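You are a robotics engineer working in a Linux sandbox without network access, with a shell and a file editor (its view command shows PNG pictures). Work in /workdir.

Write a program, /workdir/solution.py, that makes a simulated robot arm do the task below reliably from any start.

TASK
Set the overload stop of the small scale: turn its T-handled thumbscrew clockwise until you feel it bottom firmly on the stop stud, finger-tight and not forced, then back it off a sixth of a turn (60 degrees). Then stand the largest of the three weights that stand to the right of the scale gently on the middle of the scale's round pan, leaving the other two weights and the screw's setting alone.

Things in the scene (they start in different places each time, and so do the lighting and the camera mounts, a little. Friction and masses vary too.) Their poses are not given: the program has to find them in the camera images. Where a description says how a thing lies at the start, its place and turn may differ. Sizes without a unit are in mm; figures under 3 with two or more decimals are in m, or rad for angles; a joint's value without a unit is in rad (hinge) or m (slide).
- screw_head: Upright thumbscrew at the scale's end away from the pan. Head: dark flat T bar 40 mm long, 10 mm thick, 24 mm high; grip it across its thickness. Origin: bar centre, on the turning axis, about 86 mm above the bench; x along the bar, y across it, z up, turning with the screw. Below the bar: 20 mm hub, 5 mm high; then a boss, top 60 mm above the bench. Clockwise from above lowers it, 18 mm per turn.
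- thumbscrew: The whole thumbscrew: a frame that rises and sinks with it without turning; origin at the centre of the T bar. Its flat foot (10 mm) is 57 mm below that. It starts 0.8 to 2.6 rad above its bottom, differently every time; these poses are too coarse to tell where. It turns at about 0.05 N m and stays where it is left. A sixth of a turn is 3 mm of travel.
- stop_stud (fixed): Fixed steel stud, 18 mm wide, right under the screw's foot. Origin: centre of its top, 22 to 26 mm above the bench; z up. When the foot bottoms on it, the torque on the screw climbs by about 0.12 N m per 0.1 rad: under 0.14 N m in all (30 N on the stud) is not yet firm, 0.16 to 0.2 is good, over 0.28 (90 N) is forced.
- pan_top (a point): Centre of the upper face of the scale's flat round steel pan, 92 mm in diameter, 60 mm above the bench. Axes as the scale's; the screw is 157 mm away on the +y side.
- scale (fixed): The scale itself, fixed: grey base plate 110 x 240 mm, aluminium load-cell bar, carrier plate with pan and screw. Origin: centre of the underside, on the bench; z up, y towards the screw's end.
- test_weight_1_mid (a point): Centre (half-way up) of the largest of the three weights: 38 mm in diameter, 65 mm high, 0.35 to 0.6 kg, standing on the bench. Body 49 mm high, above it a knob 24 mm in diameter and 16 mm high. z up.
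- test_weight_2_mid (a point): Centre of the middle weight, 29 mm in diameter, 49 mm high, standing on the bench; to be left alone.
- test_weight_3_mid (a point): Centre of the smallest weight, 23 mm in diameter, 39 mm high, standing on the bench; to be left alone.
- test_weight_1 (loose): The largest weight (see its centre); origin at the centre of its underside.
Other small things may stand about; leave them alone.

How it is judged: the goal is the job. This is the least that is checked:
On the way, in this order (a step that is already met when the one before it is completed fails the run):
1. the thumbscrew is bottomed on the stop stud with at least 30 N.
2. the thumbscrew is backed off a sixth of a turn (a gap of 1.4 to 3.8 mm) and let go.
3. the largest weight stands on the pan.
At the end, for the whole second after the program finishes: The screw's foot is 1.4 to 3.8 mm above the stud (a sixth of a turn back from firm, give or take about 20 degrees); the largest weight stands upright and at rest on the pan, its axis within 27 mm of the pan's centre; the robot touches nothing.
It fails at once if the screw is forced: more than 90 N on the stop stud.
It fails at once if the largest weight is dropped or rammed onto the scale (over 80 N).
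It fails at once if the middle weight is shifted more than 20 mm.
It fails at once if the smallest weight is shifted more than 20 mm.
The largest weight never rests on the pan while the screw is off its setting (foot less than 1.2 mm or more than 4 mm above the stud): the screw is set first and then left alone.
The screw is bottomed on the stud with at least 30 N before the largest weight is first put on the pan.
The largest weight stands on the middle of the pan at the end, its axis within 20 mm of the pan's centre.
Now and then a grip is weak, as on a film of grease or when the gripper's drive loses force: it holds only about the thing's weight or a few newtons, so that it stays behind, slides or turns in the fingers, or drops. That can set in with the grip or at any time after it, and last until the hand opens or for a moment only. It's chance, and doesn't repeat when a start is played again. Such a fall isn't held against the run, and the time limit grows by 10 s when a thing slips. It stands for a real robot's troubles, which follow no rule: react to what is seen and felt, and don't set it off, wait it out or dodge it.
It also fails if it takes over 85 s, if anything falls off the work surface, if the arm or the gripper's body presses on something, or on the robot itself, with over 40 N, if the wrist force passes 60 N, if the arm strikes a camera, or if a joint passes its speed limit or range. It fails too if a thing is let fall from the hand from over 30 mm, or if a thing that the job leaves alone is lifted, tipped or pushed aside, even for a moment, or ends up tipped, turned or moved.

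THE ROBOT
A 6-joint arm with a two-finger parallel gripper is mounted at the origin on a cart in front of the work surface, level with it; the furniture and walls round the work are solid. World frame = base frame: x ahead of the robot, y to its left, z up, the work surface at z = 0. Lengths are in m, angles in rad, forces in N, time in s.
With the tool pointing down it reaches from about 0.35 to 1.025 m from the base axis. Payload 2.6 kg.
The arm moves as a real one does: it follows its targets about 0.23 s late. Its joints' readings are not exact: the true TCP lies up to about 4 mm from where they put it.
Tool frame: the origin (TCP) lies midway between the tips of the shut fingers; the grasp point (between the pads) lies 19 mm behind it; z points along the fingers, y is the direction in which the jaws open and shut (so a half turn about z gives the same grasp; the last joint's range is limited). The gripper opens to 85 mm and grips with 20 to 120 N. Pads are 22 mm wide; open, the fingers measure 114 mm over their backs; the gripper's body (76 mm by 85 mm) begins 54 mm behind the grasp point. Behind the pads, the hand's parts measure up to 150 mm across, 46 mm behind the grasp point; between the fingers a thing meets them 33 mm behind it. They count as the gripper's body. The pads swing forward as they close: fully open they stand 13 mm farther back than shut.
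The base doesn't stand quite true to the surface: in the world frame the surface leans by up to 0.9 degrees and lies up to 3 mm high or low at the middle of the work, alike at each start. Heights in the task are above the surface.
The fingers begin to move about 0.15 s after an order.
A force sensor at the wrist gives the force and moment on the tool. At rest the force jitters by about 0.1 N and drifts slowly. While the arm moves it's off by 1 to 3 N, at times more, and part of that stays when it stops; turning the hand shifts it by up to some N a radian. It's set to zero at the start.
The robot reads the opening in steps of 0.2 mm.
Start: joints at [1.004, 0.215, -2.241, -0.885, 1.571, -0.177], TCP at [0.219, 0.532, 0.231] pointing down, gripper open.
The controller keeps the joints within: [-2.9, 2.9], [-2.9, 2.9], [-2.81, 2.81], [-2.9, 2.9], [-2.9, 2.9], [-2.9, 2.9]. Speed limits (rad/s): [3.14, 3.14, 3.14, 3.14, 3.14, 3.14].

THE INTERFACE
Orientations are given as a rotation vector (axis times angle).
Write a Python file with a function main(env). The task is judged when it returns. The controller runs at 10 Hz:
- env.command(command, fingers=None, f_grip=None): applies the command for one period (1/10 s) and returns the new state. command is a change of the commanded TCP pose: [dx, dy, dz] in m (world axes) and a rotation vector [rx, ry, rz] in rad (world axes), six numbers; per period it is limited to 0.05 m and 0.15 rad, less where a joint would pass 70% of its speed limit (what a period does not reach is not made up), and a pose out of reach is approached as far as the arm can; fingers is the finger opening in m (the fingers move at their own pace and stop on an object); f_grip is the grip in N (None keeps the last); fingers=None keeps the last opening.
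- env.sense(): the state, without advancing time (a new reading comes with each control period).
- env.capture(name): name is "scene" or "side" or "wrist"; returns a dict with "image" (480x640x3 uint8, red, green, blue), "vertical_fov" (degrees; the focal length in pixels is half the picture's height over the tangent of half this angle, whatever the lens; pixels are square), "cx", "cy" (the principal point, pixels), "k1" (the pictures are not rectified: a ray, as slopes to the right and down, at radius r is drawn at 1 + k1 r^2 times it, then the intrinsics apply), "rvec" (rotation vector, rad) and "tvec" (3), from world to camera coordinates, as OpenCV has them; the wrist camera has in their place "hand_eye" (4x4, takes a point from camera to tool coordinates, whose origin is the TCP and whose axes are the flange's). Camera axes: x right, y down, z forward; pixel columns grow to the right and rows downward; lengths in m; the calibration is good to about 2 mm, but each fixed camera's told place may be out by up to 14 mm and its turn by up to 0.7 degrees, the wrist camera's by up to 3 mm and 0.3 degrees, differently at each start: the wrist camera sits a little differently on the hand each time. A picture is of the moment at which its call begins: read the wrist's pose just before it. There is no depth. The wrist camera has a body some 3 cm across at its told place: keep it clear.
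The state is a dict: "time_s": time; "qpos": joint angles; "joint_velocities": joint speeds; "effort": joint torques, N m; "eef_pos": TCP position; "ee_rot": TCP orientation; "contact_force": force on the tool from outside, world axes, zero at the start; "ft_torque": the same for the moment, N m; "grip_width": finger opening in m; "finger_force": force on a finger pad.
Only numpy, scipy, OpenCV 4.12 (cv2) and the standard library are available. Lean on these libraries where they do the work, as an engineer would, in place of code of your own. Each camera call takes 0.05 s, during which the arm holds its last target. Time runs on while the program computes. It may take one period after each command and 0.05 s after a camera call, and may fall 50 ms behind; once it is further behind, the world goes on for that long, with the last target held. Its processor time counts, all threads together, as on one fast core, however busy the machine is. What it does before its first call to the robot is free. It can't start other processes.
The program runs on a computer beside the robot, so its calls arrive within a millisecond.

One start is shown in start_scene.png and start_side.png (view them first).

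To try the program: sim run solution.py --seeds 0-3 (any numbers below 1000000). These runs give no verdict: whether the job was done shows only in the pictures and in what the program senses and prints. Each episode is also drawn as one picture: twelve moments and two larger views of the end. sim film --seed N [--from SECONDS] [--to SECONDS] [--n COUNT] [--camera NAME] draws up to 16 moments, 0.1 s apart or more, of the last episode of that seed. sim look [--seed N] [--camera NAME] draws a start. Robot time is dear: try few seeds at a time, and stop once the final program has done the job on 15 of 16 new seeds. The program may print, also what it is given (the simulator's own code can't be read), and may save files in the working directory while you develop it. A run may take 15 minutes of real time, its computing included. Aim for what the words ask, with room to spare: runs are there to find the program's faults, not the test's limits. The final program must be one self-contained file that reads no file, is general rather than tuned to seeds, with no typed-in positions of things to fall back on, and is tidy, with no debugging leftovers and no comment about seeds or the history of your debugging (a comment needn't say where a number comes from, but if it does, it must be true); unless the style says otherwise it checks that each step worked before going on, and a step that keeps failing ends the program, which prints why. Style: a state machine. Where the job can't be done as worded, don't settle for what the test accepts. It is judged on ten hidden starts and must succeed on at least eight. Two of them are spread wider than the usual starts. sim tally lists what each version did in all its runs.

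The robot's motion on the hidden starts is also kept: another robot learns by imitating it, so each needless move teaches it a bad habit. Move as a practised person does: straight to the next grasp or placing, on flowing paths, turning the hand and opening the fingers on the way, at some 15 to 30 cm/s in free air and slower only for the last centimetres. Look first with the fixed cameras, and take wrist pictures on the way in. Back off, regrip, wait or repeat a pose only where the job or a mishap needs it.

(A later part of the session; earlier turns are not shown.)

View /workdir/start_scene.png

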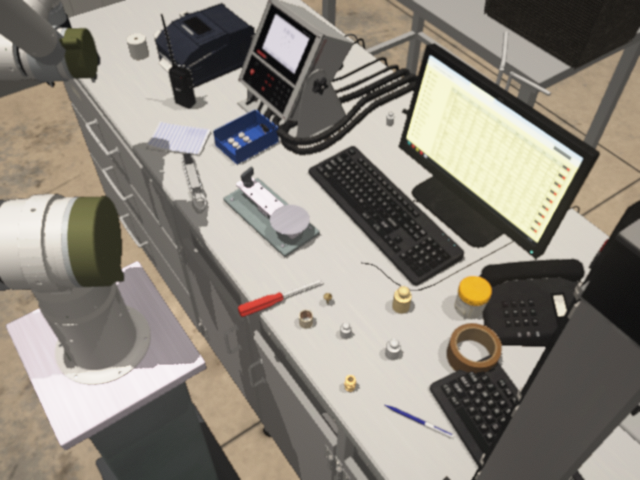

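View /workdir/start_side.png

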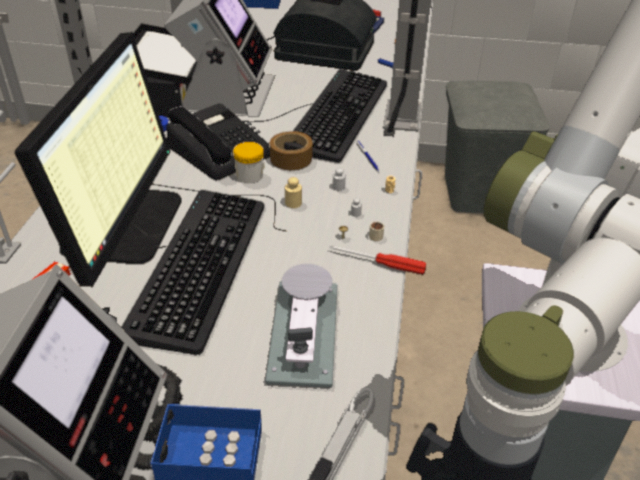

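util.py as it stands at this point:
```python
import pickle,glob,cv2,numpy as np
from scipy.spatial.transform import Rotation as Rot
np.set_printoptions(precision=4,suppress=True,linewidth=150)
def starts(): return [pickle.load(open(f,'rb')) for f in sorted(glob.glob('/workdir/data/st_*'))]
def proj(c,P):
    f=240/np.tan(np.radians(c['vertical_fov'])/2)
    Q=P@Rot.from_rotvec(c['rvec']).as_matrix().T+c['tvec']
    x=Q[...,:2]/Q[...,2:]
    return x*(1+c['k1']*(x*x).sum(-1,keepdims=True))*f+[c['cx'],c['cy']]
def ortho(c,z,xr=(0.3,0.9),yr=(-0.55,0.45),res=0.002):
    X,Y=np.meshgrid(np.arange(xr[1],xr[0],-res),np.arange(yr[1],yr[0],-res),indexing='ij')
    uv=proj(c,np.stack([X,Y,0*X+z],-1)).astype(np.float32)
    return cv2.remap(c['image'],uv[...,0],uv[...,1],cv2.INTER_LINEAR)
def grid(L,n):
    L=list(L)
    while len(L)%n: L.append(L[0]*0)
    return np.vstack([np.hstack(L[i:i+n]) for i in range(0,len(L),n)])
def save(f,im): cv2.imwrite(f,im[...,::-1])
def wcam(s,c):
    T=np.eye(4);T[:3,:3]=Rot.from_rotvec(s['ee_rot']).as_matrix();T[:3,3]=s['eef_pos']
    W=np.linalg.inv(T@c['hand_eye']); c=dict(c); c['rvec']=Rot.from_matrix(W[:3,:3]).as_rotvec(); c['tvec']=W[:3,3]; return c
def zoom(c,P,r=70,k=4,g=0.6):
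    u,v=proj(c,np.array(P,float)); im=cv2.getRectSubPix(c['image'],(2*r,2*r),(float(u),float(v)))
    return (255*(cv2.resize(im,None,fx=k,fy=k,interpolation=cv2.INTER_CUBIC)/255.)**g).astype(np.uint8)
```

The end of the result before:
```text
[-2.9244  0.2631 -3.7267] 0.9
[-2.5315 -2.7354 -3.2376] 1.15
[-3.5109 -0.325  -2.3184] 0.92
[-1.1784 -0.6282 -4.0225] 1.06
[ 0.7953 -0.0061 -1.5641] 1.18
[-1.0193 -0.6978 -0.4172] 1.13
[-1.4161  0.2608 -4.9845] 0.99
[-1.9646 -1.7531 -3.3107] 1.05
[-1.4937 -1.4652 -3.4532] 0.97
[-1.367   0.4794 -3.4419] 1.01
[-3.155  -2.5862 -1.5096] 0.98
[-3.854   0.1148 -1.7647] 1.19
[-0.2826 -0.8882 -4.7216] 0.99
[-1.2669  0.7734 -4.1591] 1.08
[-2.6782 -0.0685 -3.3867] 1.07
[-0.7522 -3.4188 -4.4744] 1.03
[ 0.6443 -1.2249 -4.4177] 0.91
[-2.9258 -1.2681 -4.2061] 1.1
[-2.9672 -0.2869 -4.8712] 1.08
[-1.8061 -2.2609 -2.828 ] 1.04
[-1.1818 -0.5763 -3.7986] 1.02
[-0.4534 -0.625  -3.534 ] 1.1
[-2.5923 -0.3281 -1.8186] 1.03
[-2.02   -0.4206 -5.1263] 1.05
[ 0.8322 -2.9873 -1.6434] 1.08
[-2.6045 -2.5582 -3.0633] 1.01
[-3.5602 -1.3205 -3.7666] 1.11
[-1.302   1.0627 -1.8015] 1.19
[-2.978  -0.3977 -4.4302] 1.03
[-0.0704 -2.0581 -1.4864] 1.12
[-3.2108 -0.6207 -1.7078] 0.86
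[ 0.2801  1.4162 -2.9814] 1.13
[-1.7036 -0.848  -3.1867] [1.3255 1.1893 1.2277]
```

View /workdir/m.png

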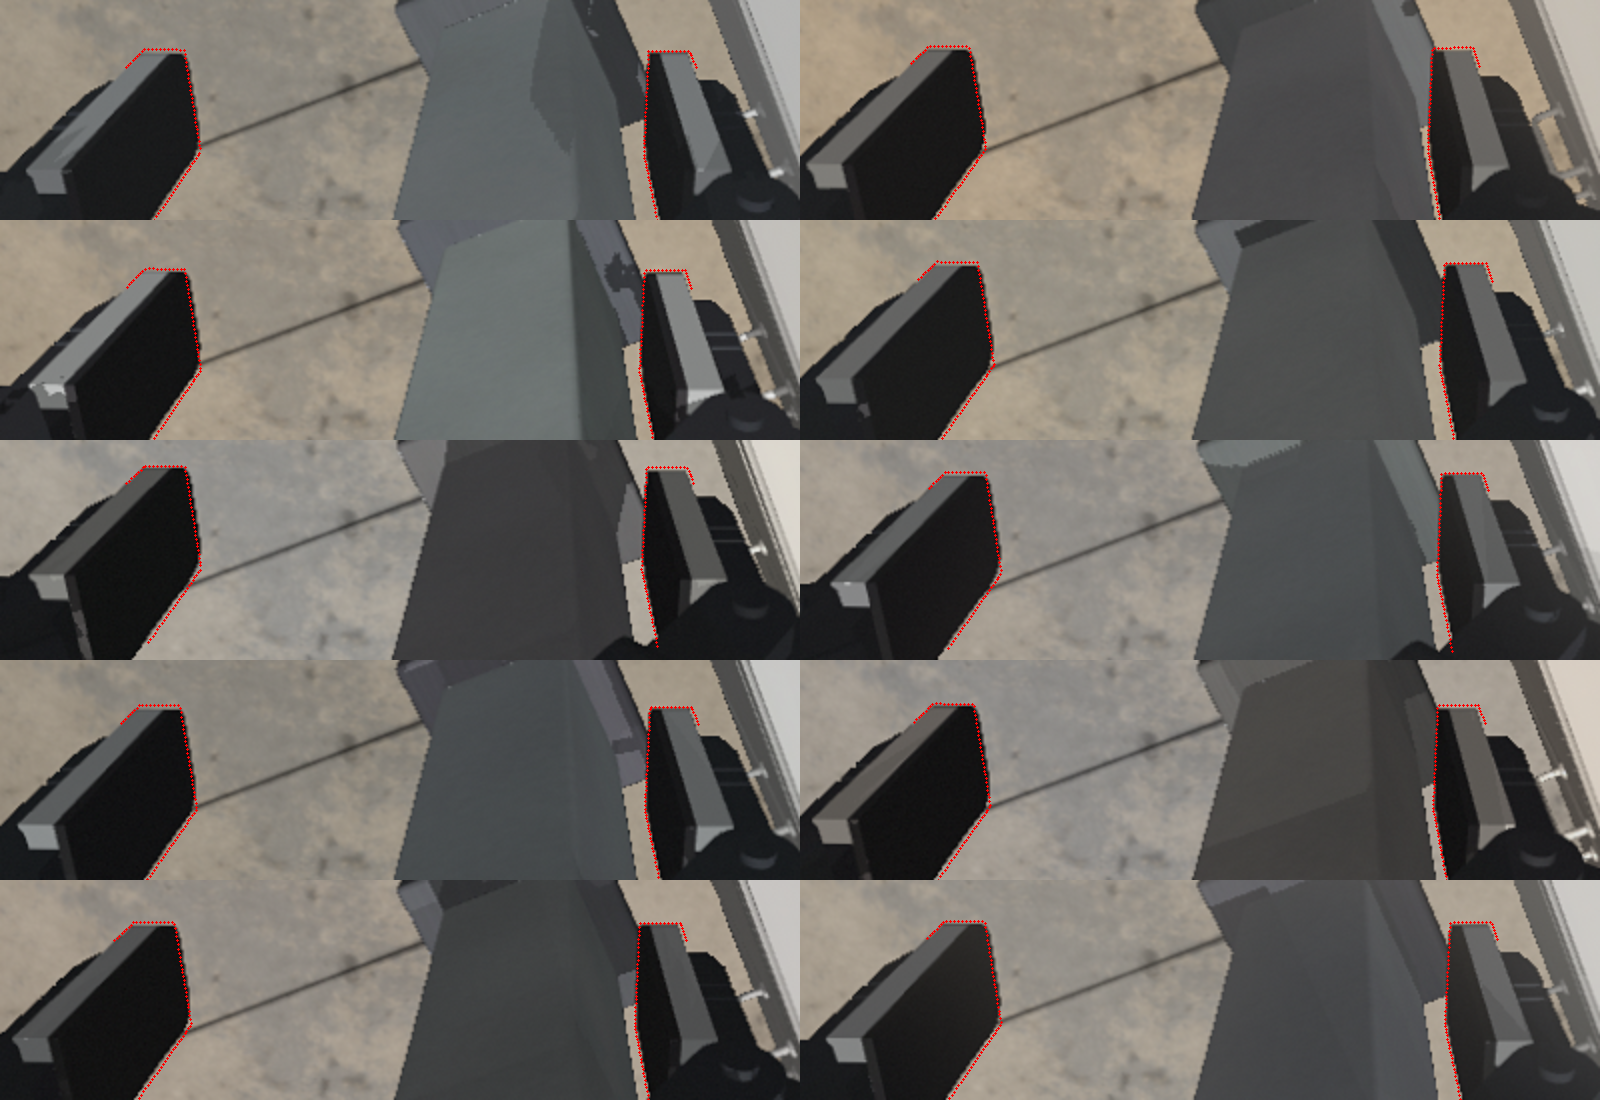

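```bash
cd /workdir; cat > part_vision.py <<'E'
"""Set the scale's overload stop by feel, then stand the largest weight on its pan."""
from collections import deque

import cv2
import numpy as np
from scipy.optimize import least_squares
from scipy.spatial.transform import Rotation

cv2.setNumThreads(1)

# Sizes of things (m). The scale's frame stands on the bench under the screw.
BAR_HEIGHT, BAR_THICKNESS = 0.086, 0.010
PAN_HEIGHT, PAN_RADIUS, PAN_OFFSET = 0.060, 0.046, 0.157
WEIGHT_RADIUS, BODY_HEIGHT, KNOB_RADIUS, WEIGHT_HEIGHT = 0.019, 0.049, 0.012, 0.065
LEAD = 0.018 / (2 * np.pi)  # screw travel per radian


class Failure(Exception):
    """The job cannot go on; the message says why."""


# ---------------------------------------------------------------- geometry

def unit(v):
    return v / (np.linalg.norm(v, axis=-1, keepdims=True) + 1e-12)


def wrap(angle, period=2 * np.pi):
    return (angle + period / 2) % period - period / 2


def limit(v, length):
    return v * min(1.0, length / (np.linalg.norm(v) + 1e-12))


def up(height):
    return np.array([0.0, 0.0, height])


def pose(position, rotvec):
    T = np.eye(4)
    T[:3, :3] = cv2.Rodrigues(np.asarray(rotvec, float))[0]
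    T[:3, 3] = position
    return T


def transform(T, points):
    return points @ T[:3, :3].T + T[:3, 3]


def ring(radius, z, count=28):
    a = np.linspace(0, 2 * np.pi, count, endpoint=False)
    return np.c_[radius * np.cos(a), radius * np.sin(a), np.full(count, z)]


def cylinder(radius, z0, z1):
    return np.vstack([ring(radius, z0), ring(radius, z1)])


def box(xs, ys, zs, rounding=0.0):
    corners = np.array([[x, y, z] for x in xs for y in ys for z in zs])
    if not rounding:
        return corners
    outward = np.sign(corners - corners.mean(0))
    octant = unit(np.array(list(np.ndindex(2, 2, 2))[1:], float))
    return (corners[:, None] + rounding * outward[:, None] * (octant - 1)).reshape(-1, 3)


# ---------------------------------------------------------------- pictures

def lookup(image, pixels):
    pixels = pixels.astype(np.float32)
    return cv2.remap(image, pixels[..., 0], pixels[..., 1], cv2.INTER_LINEAR,
                     borderMode=cv2.BORDER_REPLICATE)


class View:
    """One calibrated picture, with its log brightness and its likeness to brass."""

    def __init__(self, shot, camera_pose=None, hand_pose=None, opening=0.0):
        image = shot["image"]
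        self.size = np.array(image.shape[1::-1])
        self.focal = self.size[1] / 2 / np.tan(np.radians(shot["vertical_fov"]) / 2)
        self.centre, self.k1 = np.array([shot["cx"], shot["cy"]]), shot["k1"]
        if camera_pose is None:
            camera_pose = np.linalg.inv(pose(shot["tvec"], shot["rvec"]))
        self.to_camera = np.linalg.inv(camera_pose)
        self.colour = cv2.LUT(image, np.log(np.arange(256, dtype=np.float32) + 12))
        red, green, blue = cv2.split(self.colour)
        self.light = (red + green + blue) / 3
        self.yellow, self.orange = green - blue, red - green
        self.hand = [] if hand_pose is None else [
            self.hull(transform(hand_pose, part)) for part in hand_parts(opening)]

    def project(self, points):
        q = transform(self.to_camera, points)
        ray = q[..., :2] / np.maximum(q[..., 2:], 0.01)
        r2 = np.minimum((ray * ray).sum(-1, keepdims=True), 2.0)
        return self.centre + self.focal * ray * (1 + self.k1 * r2)

    def hull(self, vertices):
        """Outline of a convex part: its corners' indices and pixels, its sides' outward normals."""
        pixels = self.project(vertices)
        index = cv2.convexHull(pixels.astype(np.float32), returnPoints=False)[:, 0]
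        side = np.roll(pixels[index], -1, 0) - pixels[index]
        return index, pixels[index], unit(side[:, ::-1] * [1, -1])

    def shows(self, pixels):
        seen = ((pixels > 4) & (pixels < self.size - 5)).all(1)
        for hull in self.hand:
            seen &= ~covers(hull, pixels, 3)
        return seen


def covers(hull, pixels, margin):
    _, corners, normals = hull
    return (pixels @ normals.T - (corners * normals).sum(1) < margin).all(1)


def hand_parts(opening):
    """Boxes in the tool frame round the parts of the hand that block the wrist camera's view."""
    parts = [box((-0.038, 0.038), (-0.045, 0.045), (-0.10, -0.066))]
    for side in (-1, 1):
        y = side * (opening / 2 + np.array([0, 0.009, 0.018, 0.055]))
        parts += [box((-0.011, 0.011), y[[0, 1]], (-0.05, 0.0)),
                  box((-0.014, 0.014), y[[1, 2]], (-0.05, -0.010)),
                  box((-0.020, 0.020), y[[0, 3]], (-0.07, -0.040))]
    return parts


# ---------------------------------------------------------------- outline fitting

class Model:
    """Convex parts, nearest to the camera first, that a parameter vector puts in place.

    A part's contrast is +1 if the picture's channel rises outwards across its outline,
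    -1 if it falls and 0 if it may do either.
    """

    def __init__(self, parts, contrasts, place, channel="light", occlusion=True):
        self.vertices, self.place, self.channel = np.vstack(parts), place, channel
        self.part = np.repeat(np.arange(len(parts)), [len(p) for p in parts])
        self.contrasts, self.occlusion = np.array(contrasts), occlusion


class Outline:
    """Sample points along the visible outline of a model in one view."""

    def __init__(self, model, params, view, spacing):
        self.model, self.view = model, view
        world = model.place(model, params)
        rows, nearer = [], []
        for k in range(len(model.contrasts)):
            members = np.flatnonzero(model.part == k)
            hull = index, corners, normals = view.hull(world[members])
            sides = np.roll(corners, -1, 0) - corners
            run = np.r_[0, np.cumsum(np.linalg.norm(sides, axis=1))]
            where = np.interp(np.arange(spacing / 2, run[-1], spacing), run, np.arange(len(run)))
            side, share = where.astype(int), where[:, None] % 1
            pixels = corners[side] + share * sides[side]
            seen = view.shows(pixels)
            for other in nearer:
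                seen &= ~covers(other, pixels, 2)
            nearer.append(hull)
            rows.append([x[seen] for x in (members[index[side]], members[np.roll(index, -1)[side]],
                                           share, normals[side], pixels, np.full(len(side), k))])
        self.a, self.b, self.share, self.normals, self.pixels, self.part = map(np.concatenate, zip(*rows))

    def points(self, world):
        return world[self.a] + self.share * (world[self.b] - world[self.a])

    def contrast(self, pixels, gap=1.0):
        """Step of the channel across the outline at pixels shaped (samples, tries, 2)."""
        channel, n = getattr(self.view, self.model.channel), gap * self.normals[:, None]
        step = lookup(channel, pixels + n) - lookup(channel, pixels - n)
        sign = self.model.contrasts[self.part][:, None]
        return np.where(sign == 0, np.abs(step), sign * step)

    def slide(self, reach):
        """Finds the shift of the whole outline that matches best; gives the match's score."""
        steps = np.arange(-reach, reach + 1, 2.0)
        shifts = np.stack(np.meshgrid(steps, steps), -1).reshape(-1, 2)
        step = np.tanh(self.contrast(self.pixels[:, None] + shifts, 1.5) / 0.25)
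        score = step.mean(0)
        self.targets, self.found = self.pixels + shifts[score.argmax()], np.ones(len(step), bool)
        return score.max()

    def snap(self, reach):
        """Finds each sample's own edge along its normal."""
        offsets = np.arange(-reach - 0.5, reach + 0.6, 0.5)
        step = self.contrast(self.pixels[:, None] + offsets[:, None] * self.normals[:, None])
        best = np.argmax(step * np.exp(-0.5 * (offsets / reach) ** 2), 1)
        peak = step[np.arange(len(best)), best]
        mass = np.maximum(step - peak[:, None] / 2, 0) * (np.abs(offsets - offsets[best, None]) < 2)
        self.targets = self.pixels + (mass @ offsets / (mass.sum(1) + 1e-9))[:, None] * self.normals
        self.found = peak > 0.06

    def errors(self, world):
        return ((self.view.project(self.points(world)) - self.targets) * self.normals).sum(1)[self.found]


def adjust(model, params, outlines, prior, spread, tolerance):
    """Moves the parameters so that the outlines meet their targets."""
    def residuals(x):
        world = model.place(model, prior + x * spread)
        return np.concatenate([o.errors(world) for o in outlines] + [x])
    result = least_squares(residuals, (params - prior) / spread, loss="soft_l1",
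                           f_scale=tolerance, max_nfev=5)
    return prior + result.x * spread


def fit(model, params, views, spread, reaches=(5, 3, 2), spacing=4):
    """Fits a model to the edges near it. Gives the parameters and, for each part, the share of
    its outline in the last view that lies on an edge."""
    prior, spread = np.array(params, float), np.array(spread)
    for reach in reaches:
        outlines = [o for o in (Outline(model, params, v, spacing) for v in views) if len(o.a)]
        if not outlines:
            return prior, np.zeros(len(model.contrasts))
        for outline in outlines:
            outline.snap(reach)
        params = adjust(model, params, outlines, prior, spread, reach / 4)
    last, count = outlines[-1], len(model.contrasts)
    on_edge = last.part[last.found][np.abs(last.errors(model.place(model, params))) < 1.5]
    return params, np.bincount(on_edge, minlength=count) / np.maximum(np.bincount(last.part, minlength=count), 10)


def slide_to_match(model, params, view, reach):
    """Shifts a model in its first two parameters to where the view shows it, within reach pixels."""
    outline = Outline(model, params, view, 6)
    if len(outline.a) < 10:
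        return params
    outline.slide(reach)
    spread = np.r_[0.05, 0.05, np.full(len(params) - 2, 1e-6)]
    return adjust(model, params, [outline], params, spread, 10.0)


def place_scale(model, params):
    """Parameters: the scale's position, its yaw, the bar's yaw."""
    on_scale, on_screw = (transform(pose(params[:3], up(yaw)), model.vertices) for yaw in params[3:5])
    return np.where(model.part[:, None] == 0, on_screw, on_scale)


def place_upright(model, params):
    """Parameters: the position, and perhaps a yaw."""
    return transform(pose(params[:3], up(sum(params[3:]))), model.vertices)


SCREW_PARTS = [box((-0.02, 0.02), (-0.005, 0.005), (BAR_HEIGHT - 0.012, BAR_HEIGHT + 0.012), 0.004),
               np.vstack([ring(0.010, 0.074), cylinder(0.012, 0.052, 0.060)])]
PAN = cylinder(PAN_RADIUS, PAN_HEIGHT - 0.001, PAN_HEIGHT) - [0, PAN_OFFSET, 0]
CARRIER = box((-0.022, 0.022), (-PAN_OFFSET, 0.023), (0.051, 0.052))
PLATE = box((-0.055, 0.055), (-0.202, 0.038), (0.012, 0.013))
SCREW = Model(SCREW_PARTS, (1, 1), place_scale)
SCALE = Model(SCREW_PARTS + [PAN, CARRIER, PLATE], (1, 1, 0, -1, 1), place_scale)
WEIGHT = Model([np.vstack([ring(0.8 * KNOB_RADIUS, WEIGHT_HEIGHT - 0.002), ring(KNOB_RADIUS, 0.058),
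                           cylinder(WEIGHT_RADIUS, 0.0005, BODY_HEIGHT - 0.0005)])],
               (-1,), place_upright, "yellow")


def best_bar_yaw(params, views):
    """The bar's yaw, tried all round, at which the screw's outline matches best."""
    yaws = params[4] + np.linspace(-np.pi / 2, np.pi / 2, 14, endpoint=False)
    outlines = [[Outline(SCREW, np.r_[params[:4], yaw], v, 2) for v in views] for yaw in yaws]
    return yaws[np.argmax([sum(o.slide(2) for o in row if len(o.a)) for row in outlines])]


def calibrate_wrist_camera(shot, opening):
    """Corrects the told camera mount so that the wide open pads appear where they are."""
    pads = Model([box((-0.011, 0.011), side * (opening / 2 + np.array([0, 0.0075])), (-0.05, -0.015))
                  for side in (-1, 1)], (0, 0), place_upright)
    view, spread, shift = View(shot, shot["hand_eye"]), np.array([0.003, 0.003, 0.003, 0.01]), np.zeros(4)
    for reach in (12, 8, 4, 2):
        outline = Outline(pads, shift, view, 2)
        outline.snap(reach)
        _, y, z = outline.points(pads.vertices).T
        outline.found &= (z > -0.021) | ((np.abs(y) < opening / 2 + 0.001) & (z > -0.035))  # clear of the links
        shift = adjust(pads, shift, [outline], np.zeros(4), spread, reach / 4)
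    if np.linalg.norm(shift[:3]) > 0.008:
        return shot["hand_eye"]
    return np.linalg.inv(pose(shift[:3], up(shift[3]))) @ shot["hand_eye"]


# ---------------------------------------------------------------- searching the bench

CELL = 0.004
BENCH = np.stack(np.meshgrid(np.arange(0.28, 0.90, CELL), np.arange(-0.62, 0.50, CELL), 0.0,
                             indexing="ij"), -1)[:, :, 0]  # the search area: in reach, ahead of the robot


def plan_view(view, channel, height):
    return lookup(channel, view.project(BENCH + up(height)))


def correlate(field, offsets, weights):
    """For every cell, the weighted sum of the field at the given offsets (m) from it."""
    cells = np.round(offsets / CELL).astype(int)
    pad = np.abs(cells).max()
    padded, total = np.pad(field, pad), np.zeros_like(field)
    for (i, j), weight in zip(cells + pad, weights):
        total += np.float32(weight) * padded[i:i + field.shape[0], j:j + field.shape[1]]
    return total


def edge_field(view, height):
    """Edges in a plan view as the cosine and sine of twice their direction; clutter averages out."""
    plan = plan_view(view, view.light, height)
    gx, gy = (cv2.Sobel(plan, cv2.CV_32F, *order, scale=1 / 8) for order in ((0, 1), (1, 0)))
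    power = gx * gx + gy * gy + 0.03 ** 2
    return (gx * gx - gy * gy) / power, 2 * gx * gy / power


def edge_score(field, points, directions):
    cos, sin = (f(2 * directions) / len(points) for f in (np.cos, np.sin))
    return correlate(field[0], points, cos) + correlate(field[1], points, sin)


def rectangle_score(field, part, yaw):
    (x0, y0, _), (x1, y1, _) = part.min(0), part.max(0)
    sides = [(x, y, 0.0) for x in (x0, x1) for y in np.arange(y0 + 0.01, y1, 0.02)]
    ends = [(x, y, np.pi / 2) for y in (y0, y1) for x in np.arange(x0 + 0.01, x1, 0.02)]
    samples = np.array(sides + ends)
    return edge_score(field, samples[:, :2] @ pose(0, up(yaw))[:2, :2].T, samples[:, 2] + yaw)


def agreed_peak(scores):
    """The best peak that the fixed cameras share within their calibration errors.

    scores is indexed [camera, variant, x, y]. Gives the variant, each camera's position, the score.
    """
    slack = 5
    kernel = cv2.getStructuringElement(cv2.MORPH_ELLIPSE, (2 * slack + 1,) * 2)
    spread = np.array([[cv2.dilate(s, kernel) for s in camera] for camera in scores])
    joint = (spread.mean(0) + spread.min(0)) / 2
    variant, i, j = np.unravel_index(joint.argmax(), joint.shape)
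    window = np.s_[max(i - slack, 0):i + slack + 1, max(j - slack, 0):j + slack + 1]
    places = [BENCH[window].reshape(-1, 3)[camera[variant][window].argmax()] for camera in scores]
    return variant, places, joint.max()


def find_scale(views):
    """The scale's parameters from the fixed cameras, or None."""
    yaws, scores = np.radians(np.arange(-60, 61, 5)), []
    rim = ring(PAN_RADIUS, 0)[:, :2]
    for view in views:
        plate, carrier = edge_field(view, PLATE[-1, 2]), edge_field(view, CARRIER[-1, 2])
        pan = edge_score(edge_field(view, PAN_HEIGHT), rim, np.arctan2(rim[:, 1], rim[:, 0]))
        head = plan_view(view, view.light, BAR_HEIGHT)
        dark = np.clip(cv2.blur(head, (15, 15)) - cv2.blur(head, (3, 3)), 0, 0.6)
        scores.append([rectangle_score(plate, PLATE, yaw) + 0.5 * rectangle_score(carrier, CARRIER, yaw)
                       + correlate(pan, PAN_OFFSET * np.array([[np.sin(yaw), -np.cos(yaw)]]), [1]) + 0.5 * dark
                       for yaw in yaws])
    variant, places, score = agreed_peak(np.array(scores))
    DBG['scale'] = score
    if score < 0.8:
        return None
    fits = []
    for view, place in zip(views, places):
        params = np.r_[place, yaws[variant], yaws[variant]]
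        params[4] = best_bar_yaw(params, [view])
        fits.append(fit(SCALE, params, [view], (0.01, 0.01, 1e-4, 0.1, 0.3), (3, 2), 2)[0])
    DBG['fits'] = fits
    params = np.mean(fits, 0)
    params[4] = np.angle(sum(np.exp(2j * f[4]) for f in fits)) / 2
    return params


def brass(view):
    """How much each pixel looks like brass, in light that the bench shows to be neutral."""
    light = plan_view(view, view.light, 0)
    bench = light > np.percentile(light, 65)
    yellow, orange = (c - np.median(plan_view(view, c, 0)[bench]) for c in (view.yellow, view.orange))
    return (np.clip(yellow / 0.2, 0, 1) * np.clip((0.85 - yellow) / 0.2, 0, 1)
            * np.clip((0.75 * yellow + 0.03 - orange) / 0.06, 0, 1))


def find_weight(views):
    """The foot of the largest weight as each fixed camera places it, or None."""
    scores = []
    for view in views:
        likeness = cv2.blur(brass(view), (3, 3))
        eye = np.linalg.inv(view.to_camera)[:3, 3]
        across = np.cross(unit((BENCH - eye) * [1, 1, 0]), up(1))

        def sample(*spots):
            return np.mean([lookup(likeness, view.project(BENCH + side * across + up(z))) for side, z in spots], 0)
        inside = sample((0, 0.06), *[(side, z) for side in (-0.013, 0.013) for z in (0.003, 0.025, 0.045)])
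        outside = sample((0, -0.04), (0, 0.10), *[(side, z) for side in (-0.027, 0.027) for z in (0.01, 0.04)])
        scores.append([inside - outside])
    _, places, score = agreed_peak(np.array(scores))
    DBG['weight'] = score
    if score < 0.5:
        return None
    return [fit(WEIGHT, place, [view], (0.01, 0.01, 1e-4), (3, 2), 2)[0] for view, place in zip(views, places)]


def clutter_round(views, places):
    """Offsets from the weight, and how likely something stands at each: both cameras must see
    something other than bare bench there."""
    offsets = np.vstack([ring(radius, 0, 48) for radius in np.arange(0.028, 0.085, 0.004)])
    heights, seen = (0.012, 0.022, 0.032), []
    for view, place in zip(views, places):
        colour = cv2.GaussianBlur(view.colour, (3, 3), 0)
        bench = np.median(lookup(colour, view.project(place + ring(0.06, 0, 60)[None]))[0], 0)
        spots = view.project(place + offsets + np.array([up(z) for z in heights])[:, None])
        oddness = cv2.dilate(np.abs(colour - bench).max(-1), np.ones((3, 3)))
        seen.append(np.clip(lookup(oddness, spots) / 0.1 - 0.4, 0, 1))
    return offsets[:, :2], np.min(seen, 0).mean(0) ** 2


def crowding(clutter, yaws):
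    """How much stands near the fingers' places for each yaw of the hand."""
    offsets, likelihood = clutter
    along = np.abs(offsets @ [np.cos(yaws), np.sin(yaws)])
    across = np.abs(offsets @ [-np.sin(yaws), np.cos(yaws)])
    gap = np.hypot(np.maximum(along - 0.013, 0), np.maximum(across - 0.045, 0))
    return likelihood @ np.exp(-(gap / 0.014) ** 2)
DBG={}
E
cat > t1.py <<'E'
from util import *; from part_vision import *; import time
S=starts();ims=[];ims2=[]
for i,d in enumerate(S):
    t=time.process_time()
    V=[View(d[n]) for n in('scene','side')]
    he=calibrate_wrist_camera(d['wrist'],d['s']['grip_width']);t0=time.process_time()
    p=find_scale(V);t1=time.process_time();w=find_weight(V);t2=time.process_time()
    cl=clutter_round(V,w);yaws=np.radians(np.arange(0,180,10));cr=crowding(cl,yaws)
    f=DBG['fits']
    print(i,'%.2f %.2f'%(DBG['scale'],DBG['weight']),p.round(3),(f[0]-f[1]).round(3),np.mean(w,0)[:2].round(3),(w[0]-w[1])[:2].round(3),'%.1f %.1f'%(cr.min(),cr.max()),'t %.2f %.2f %.2f'%(t0-t,t1-t0,t2-t1))
    row=[]
    for v,n,pp,ww in zip(V,('scene','side'),f,w):
        im=cv2.resize(d[n]['image'],None,fx=2,fy=2)
        for M,q in((SCALE,pp),(WEIGHT,ww)):
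            for u in Outline(M,q,v,3).pixels: im[int(u[1]*2+1),int(u[0]*2+1)]=(255,0,0)
        y=yaws[cr.argmin()]
        for s in(-1,1):
            cv2.polylines(im,[(v.project(transform(pose(ww,up(y)),np.array([[-.011,s*.027,.02],[.011,s*.027,.02],[.011,s*.042,.02],[-.011,s*.042,.02]])))*2).astype(np.int32)],True,(0,0,255))
        c=v.project(ww+up(.03))*2;ims2.append(cv2.getRectSubPix(im,(240,240),tuple(c)))
        c=v.project(pp[:3]+[0,-.05,.05])*2;ims.append(cv2.getRectSubPix(im,(240,240),tuple(c)))
save('m.png',grid(ims,8));save('m2.png',grid(ims2,8))
E
OPENBLAS_NUM_THREADS=1 python3 t1.py
```

View /workdir/m.png

View /workdir/m2.png

```text
0 1.60 0.99 [ 0.484  0.116  0.    -0.298 -0.328] [ 0.009 -0.013  0.    -0.014  0.311] [ 0.488 -0.303] [ 0.005 -0.022] 8.9 31.9 t 0.02 0.16 0.08
1 1.73 0.99 [0.473 0.12  0.    0.26  0.324] [ 0.01   0.006  0.    -0.012  0.1  ] [ 0.437 -0.297] [0.011 0.007] 10.0 24.7 t 0.02 0.15 0.08
2 1.71 0.97 [ 0.554  0.211  0.    -0.254 -0.097] [-0.018 -0.003  0.    -0.012  0.413] [ 0.473 -0.305] [-0.022 -0.012] 10.3 47.6 t 0.01 0.14 0.08
3 1.62 0.99 [0.51  0.203 0.    0.041 0.112] [-0.008  0.005 -0.    -0.003  0.34 ] [ 0.57  -0.248] [-0.005  0.022] 43.7 54.5 t 0.02 0.14 0.08
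4 1.66 0.96 [ 0.527  0.146  0.    -0.127  0.135] [-0.006 -0.005 -0.     0.002  0.25 ] [ 0.505 -0.209] [-0.002 -0.002] 9.2 44.5 t 0.01 0.15 0.08
5 1.67 0.96 [ 0.474  0.141  0.    -0.251 -0.452] [-0.012 -0.002 -0.    -0.     0.062] [ 0.474 -0.238] [-0.01  -0.006] 9.2 29.4 t 0.02 0.14 0.08
6 1.62 0.98 [ 0.493  0.219  0.    -0.082 -0.007] [ 0.003  0.01  -0.     0.002  0.389] [ 0.418 -0.235] [0.008 0.009] 9.2 28.9 t 0.02 0.14 0.08
7 1.72 0.97 [0.469 0.19  0.    0.165 0.415] [ 0.02   0.013 -0.    -0.009 -0.007] [ 0.44  -0.406] [0.023 0.027] 8.9 26.2 t 0.02 0.15 0.08
8 1.83 0.86 [ 0.553  0.233  0.    -0.172 -0.098] [-0.008 -0.005 -0.    -0.021  0.482] [ 0.442 -0.252] [-0.013  0.   ] 8.2 33.1 t 0.02 0.15 0.08
9 1.55 0.96 [0.503 0.202 0.    0.159 0.448] [ 0.002 -0.009  0.    -0.03   0.146] [ 0.489 -0.211] [-0.004 -0.023] 8.5 24.2 t 0.02 0.15 0.08
10 1.48 0.95 [ 0.523  0.157  0.    -0.217 -0.038] [ 0.015 -0.006  0.    -0.013  0.166] [ 0.531 -0.275] [ 0.012 -0.013] 8.0 21.1 t 0.02 0.15 0.08
11 1.53 0.98 [ 0.491  0.167  0.    -0.28  -0.374] [-0.038 -0.004 -0.    -0.001  0.266] [ 0.404 -0.316] [-0.038  0.003] 15.4 53.8 t 0.01 0.15 0.08
12 1.61 0.98 [ 0.558  0.222  0.    -0.196 -0.141] [-0.001 -0.012 -0.    -0.018  0.512] [ 0.39  -0.367] [-0.006 -0.001] 7.1 21.2 t 0.02 0.15 0.08
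13 1.67 0.99 [ 0.521  0.221  0.    -0.156 -0.136] [ 0.009  0.005 -0.    -0.012  0.523] [ 0.359 -0.326] [0.007 0.01 ] 10.0 28.8 t 0.02 0.15 0.08
14 1.60 0.98 [0.47  0.189 0.    0.214 0.35 ] [-0.012  0.023 -0.    -0.024  0.153] [ 0.499 -0.197] [-0.014  0.022] 9.3 42.2 t 0.02 0.15 0.08
15 1.74 0.97 [ 0.521  0.092  0.    -0.285 -0.238] [ 0.01  -0.013 -0.    -0.009  0.215] [ 0.418 -0.216] [ 0.008 -0.011] 9.8 31.8 t 0.02 0.15 0.08
16 1.65 0.97 [ 0.489  0.125  0.    -0.082 -0.133] [ 0.007  0.026 -0.    -0.004  0.128] [ 0.403 -0.334] [0.009 0.033] 8.6 26.5 t 0.02 0.15 0.08
17 1.63 0.97 [ 0.477  0.162  0.    -0.099  0.192] [-0.004  0.021 -0.    -0.016  0.243] [ 0.462 -0.27 ] [-0.007  0.026] 10.6 33.1 t 0.02 0.15 0.09
18 1.77 0.99 [ 0.532  0.132  0.    -0.26  -0.259] [ 0.014 -0.019  0.    -0.013  0.168] [ 0.456 -0.334] [ 0.008 -0.023] 9.6 26.5 t 0.02 0.15 0.08
19 1.70 0.86 [ 0.513  0.19   0.    -0.263 -0.216] [-0.036 -0.001 -0.     0.003  0.145] [ 0.551 -0.352] [-0.037  0.002] 7.0 20.6 t 0.02 0.15 0.08
20 1.64 1.00 [0.548 0.189 0.    0.009 0.026] [-0.001  0.001 -0.    -0.015  0.157] [ 0.443 -0.304] [-0.009  0.005] 17.8 74.2 t 0.02 0.15 0.09
21 1.81 0.87 [ 0.534  0.165  0.    -0.254 -0.471] [ 0.027  0.008  0.    -0.004  0.083] [ 0.585 -0.302] [ 0.032 -0.001] 18.7 52.1 t 0.02 0.15 0.08
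22 1.57 0.94 [0.49  0.122 0.    0.08  0.322] [-0.01  -0.002 -0.    -0.019  0.117] [ 0.514 -0.24 ] [-0.011 -0.001] 11.6 32.1 t 0.02 0.15 0.09
23 1.58 0.97 [ 0.491  0.123  0.    -0.236 -0.334] [ 0.001  0.004 -0.    -0.017  0.091] [ 0.513 -0.385] [-0.005  0.003] 20.9 77.6 t 0.02 0.15 0.08
24 1.66 0.98 [ 0.508  0.208  0.    -0.     0.039] [-0.017  0.008 -0.    -0.011  0.332] [ 0.554 -0.219] [-0.016  0.02 ] 34.4 53.3 t 0.02 0.15 0.08
25 1.59 0.98 [ 0.514  0.14   0.    -0.096  0.114] [ 0.003 -0.024 -0.    -0.011  0.184] [ 0.512 -0.32 ] [ 0.002 -0.02 ] 34.4 69.3 t 0.02 0.15 0.08
26 1.62 0.99 [0.487 0.195 0.    0.124 0.198] [-0.012  0.003  0.    -0.012  0.151] [ 0.476 -0.3  ] [-0.011  0.003] 12.6 33.2 t 0.02 0.15 0.08
27 1.56 0.99 [ 0.466  0.134  0.    -0.116  0.053] [ 0.019 -0.003 -0.     0.001  0.267] [ 0.464 -0.199] [ 0.022 -0.001] 11.8 29.9 t 0.02 0.15 0.09
28 1.58 0.97 [ 0.505  0.134  0.    -0.148  0.022] [ 0.023 -0.031  0.    -0.005  0.233] [ 0.464 -0.206] [ 0.023 -0.036] 8.4 28.5 t 0.02 0.14 0.08
29 1.66 0.97 [ 0.464  0.185  0.    -0.287 -0.354] [-0.003 -0.002 -0.    -0.006  0.147] [ 0.445 -0.395] [-0.007  0.002] 10.7 20.7 t 0.02 0.15 0.08
30 1.70 0.99 [0.48  0.134 0.    0.05  0.148] [-0.001  0.002 -0.    -0.021  0.136] [ 0.551 -0.158] [-0.003  0.006] 23.8 49.1 t 0.01 0.15 0.08
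31 1.72 0.90 [ 0.458  0.113  0.    -0.02  -0.186] [ 0.001  0.017 -0.    -0.008  0.113] [ 0.585 -0.305] [0.003 0.023] 22.7 61.8 t 0.02 0.15 0.08
```

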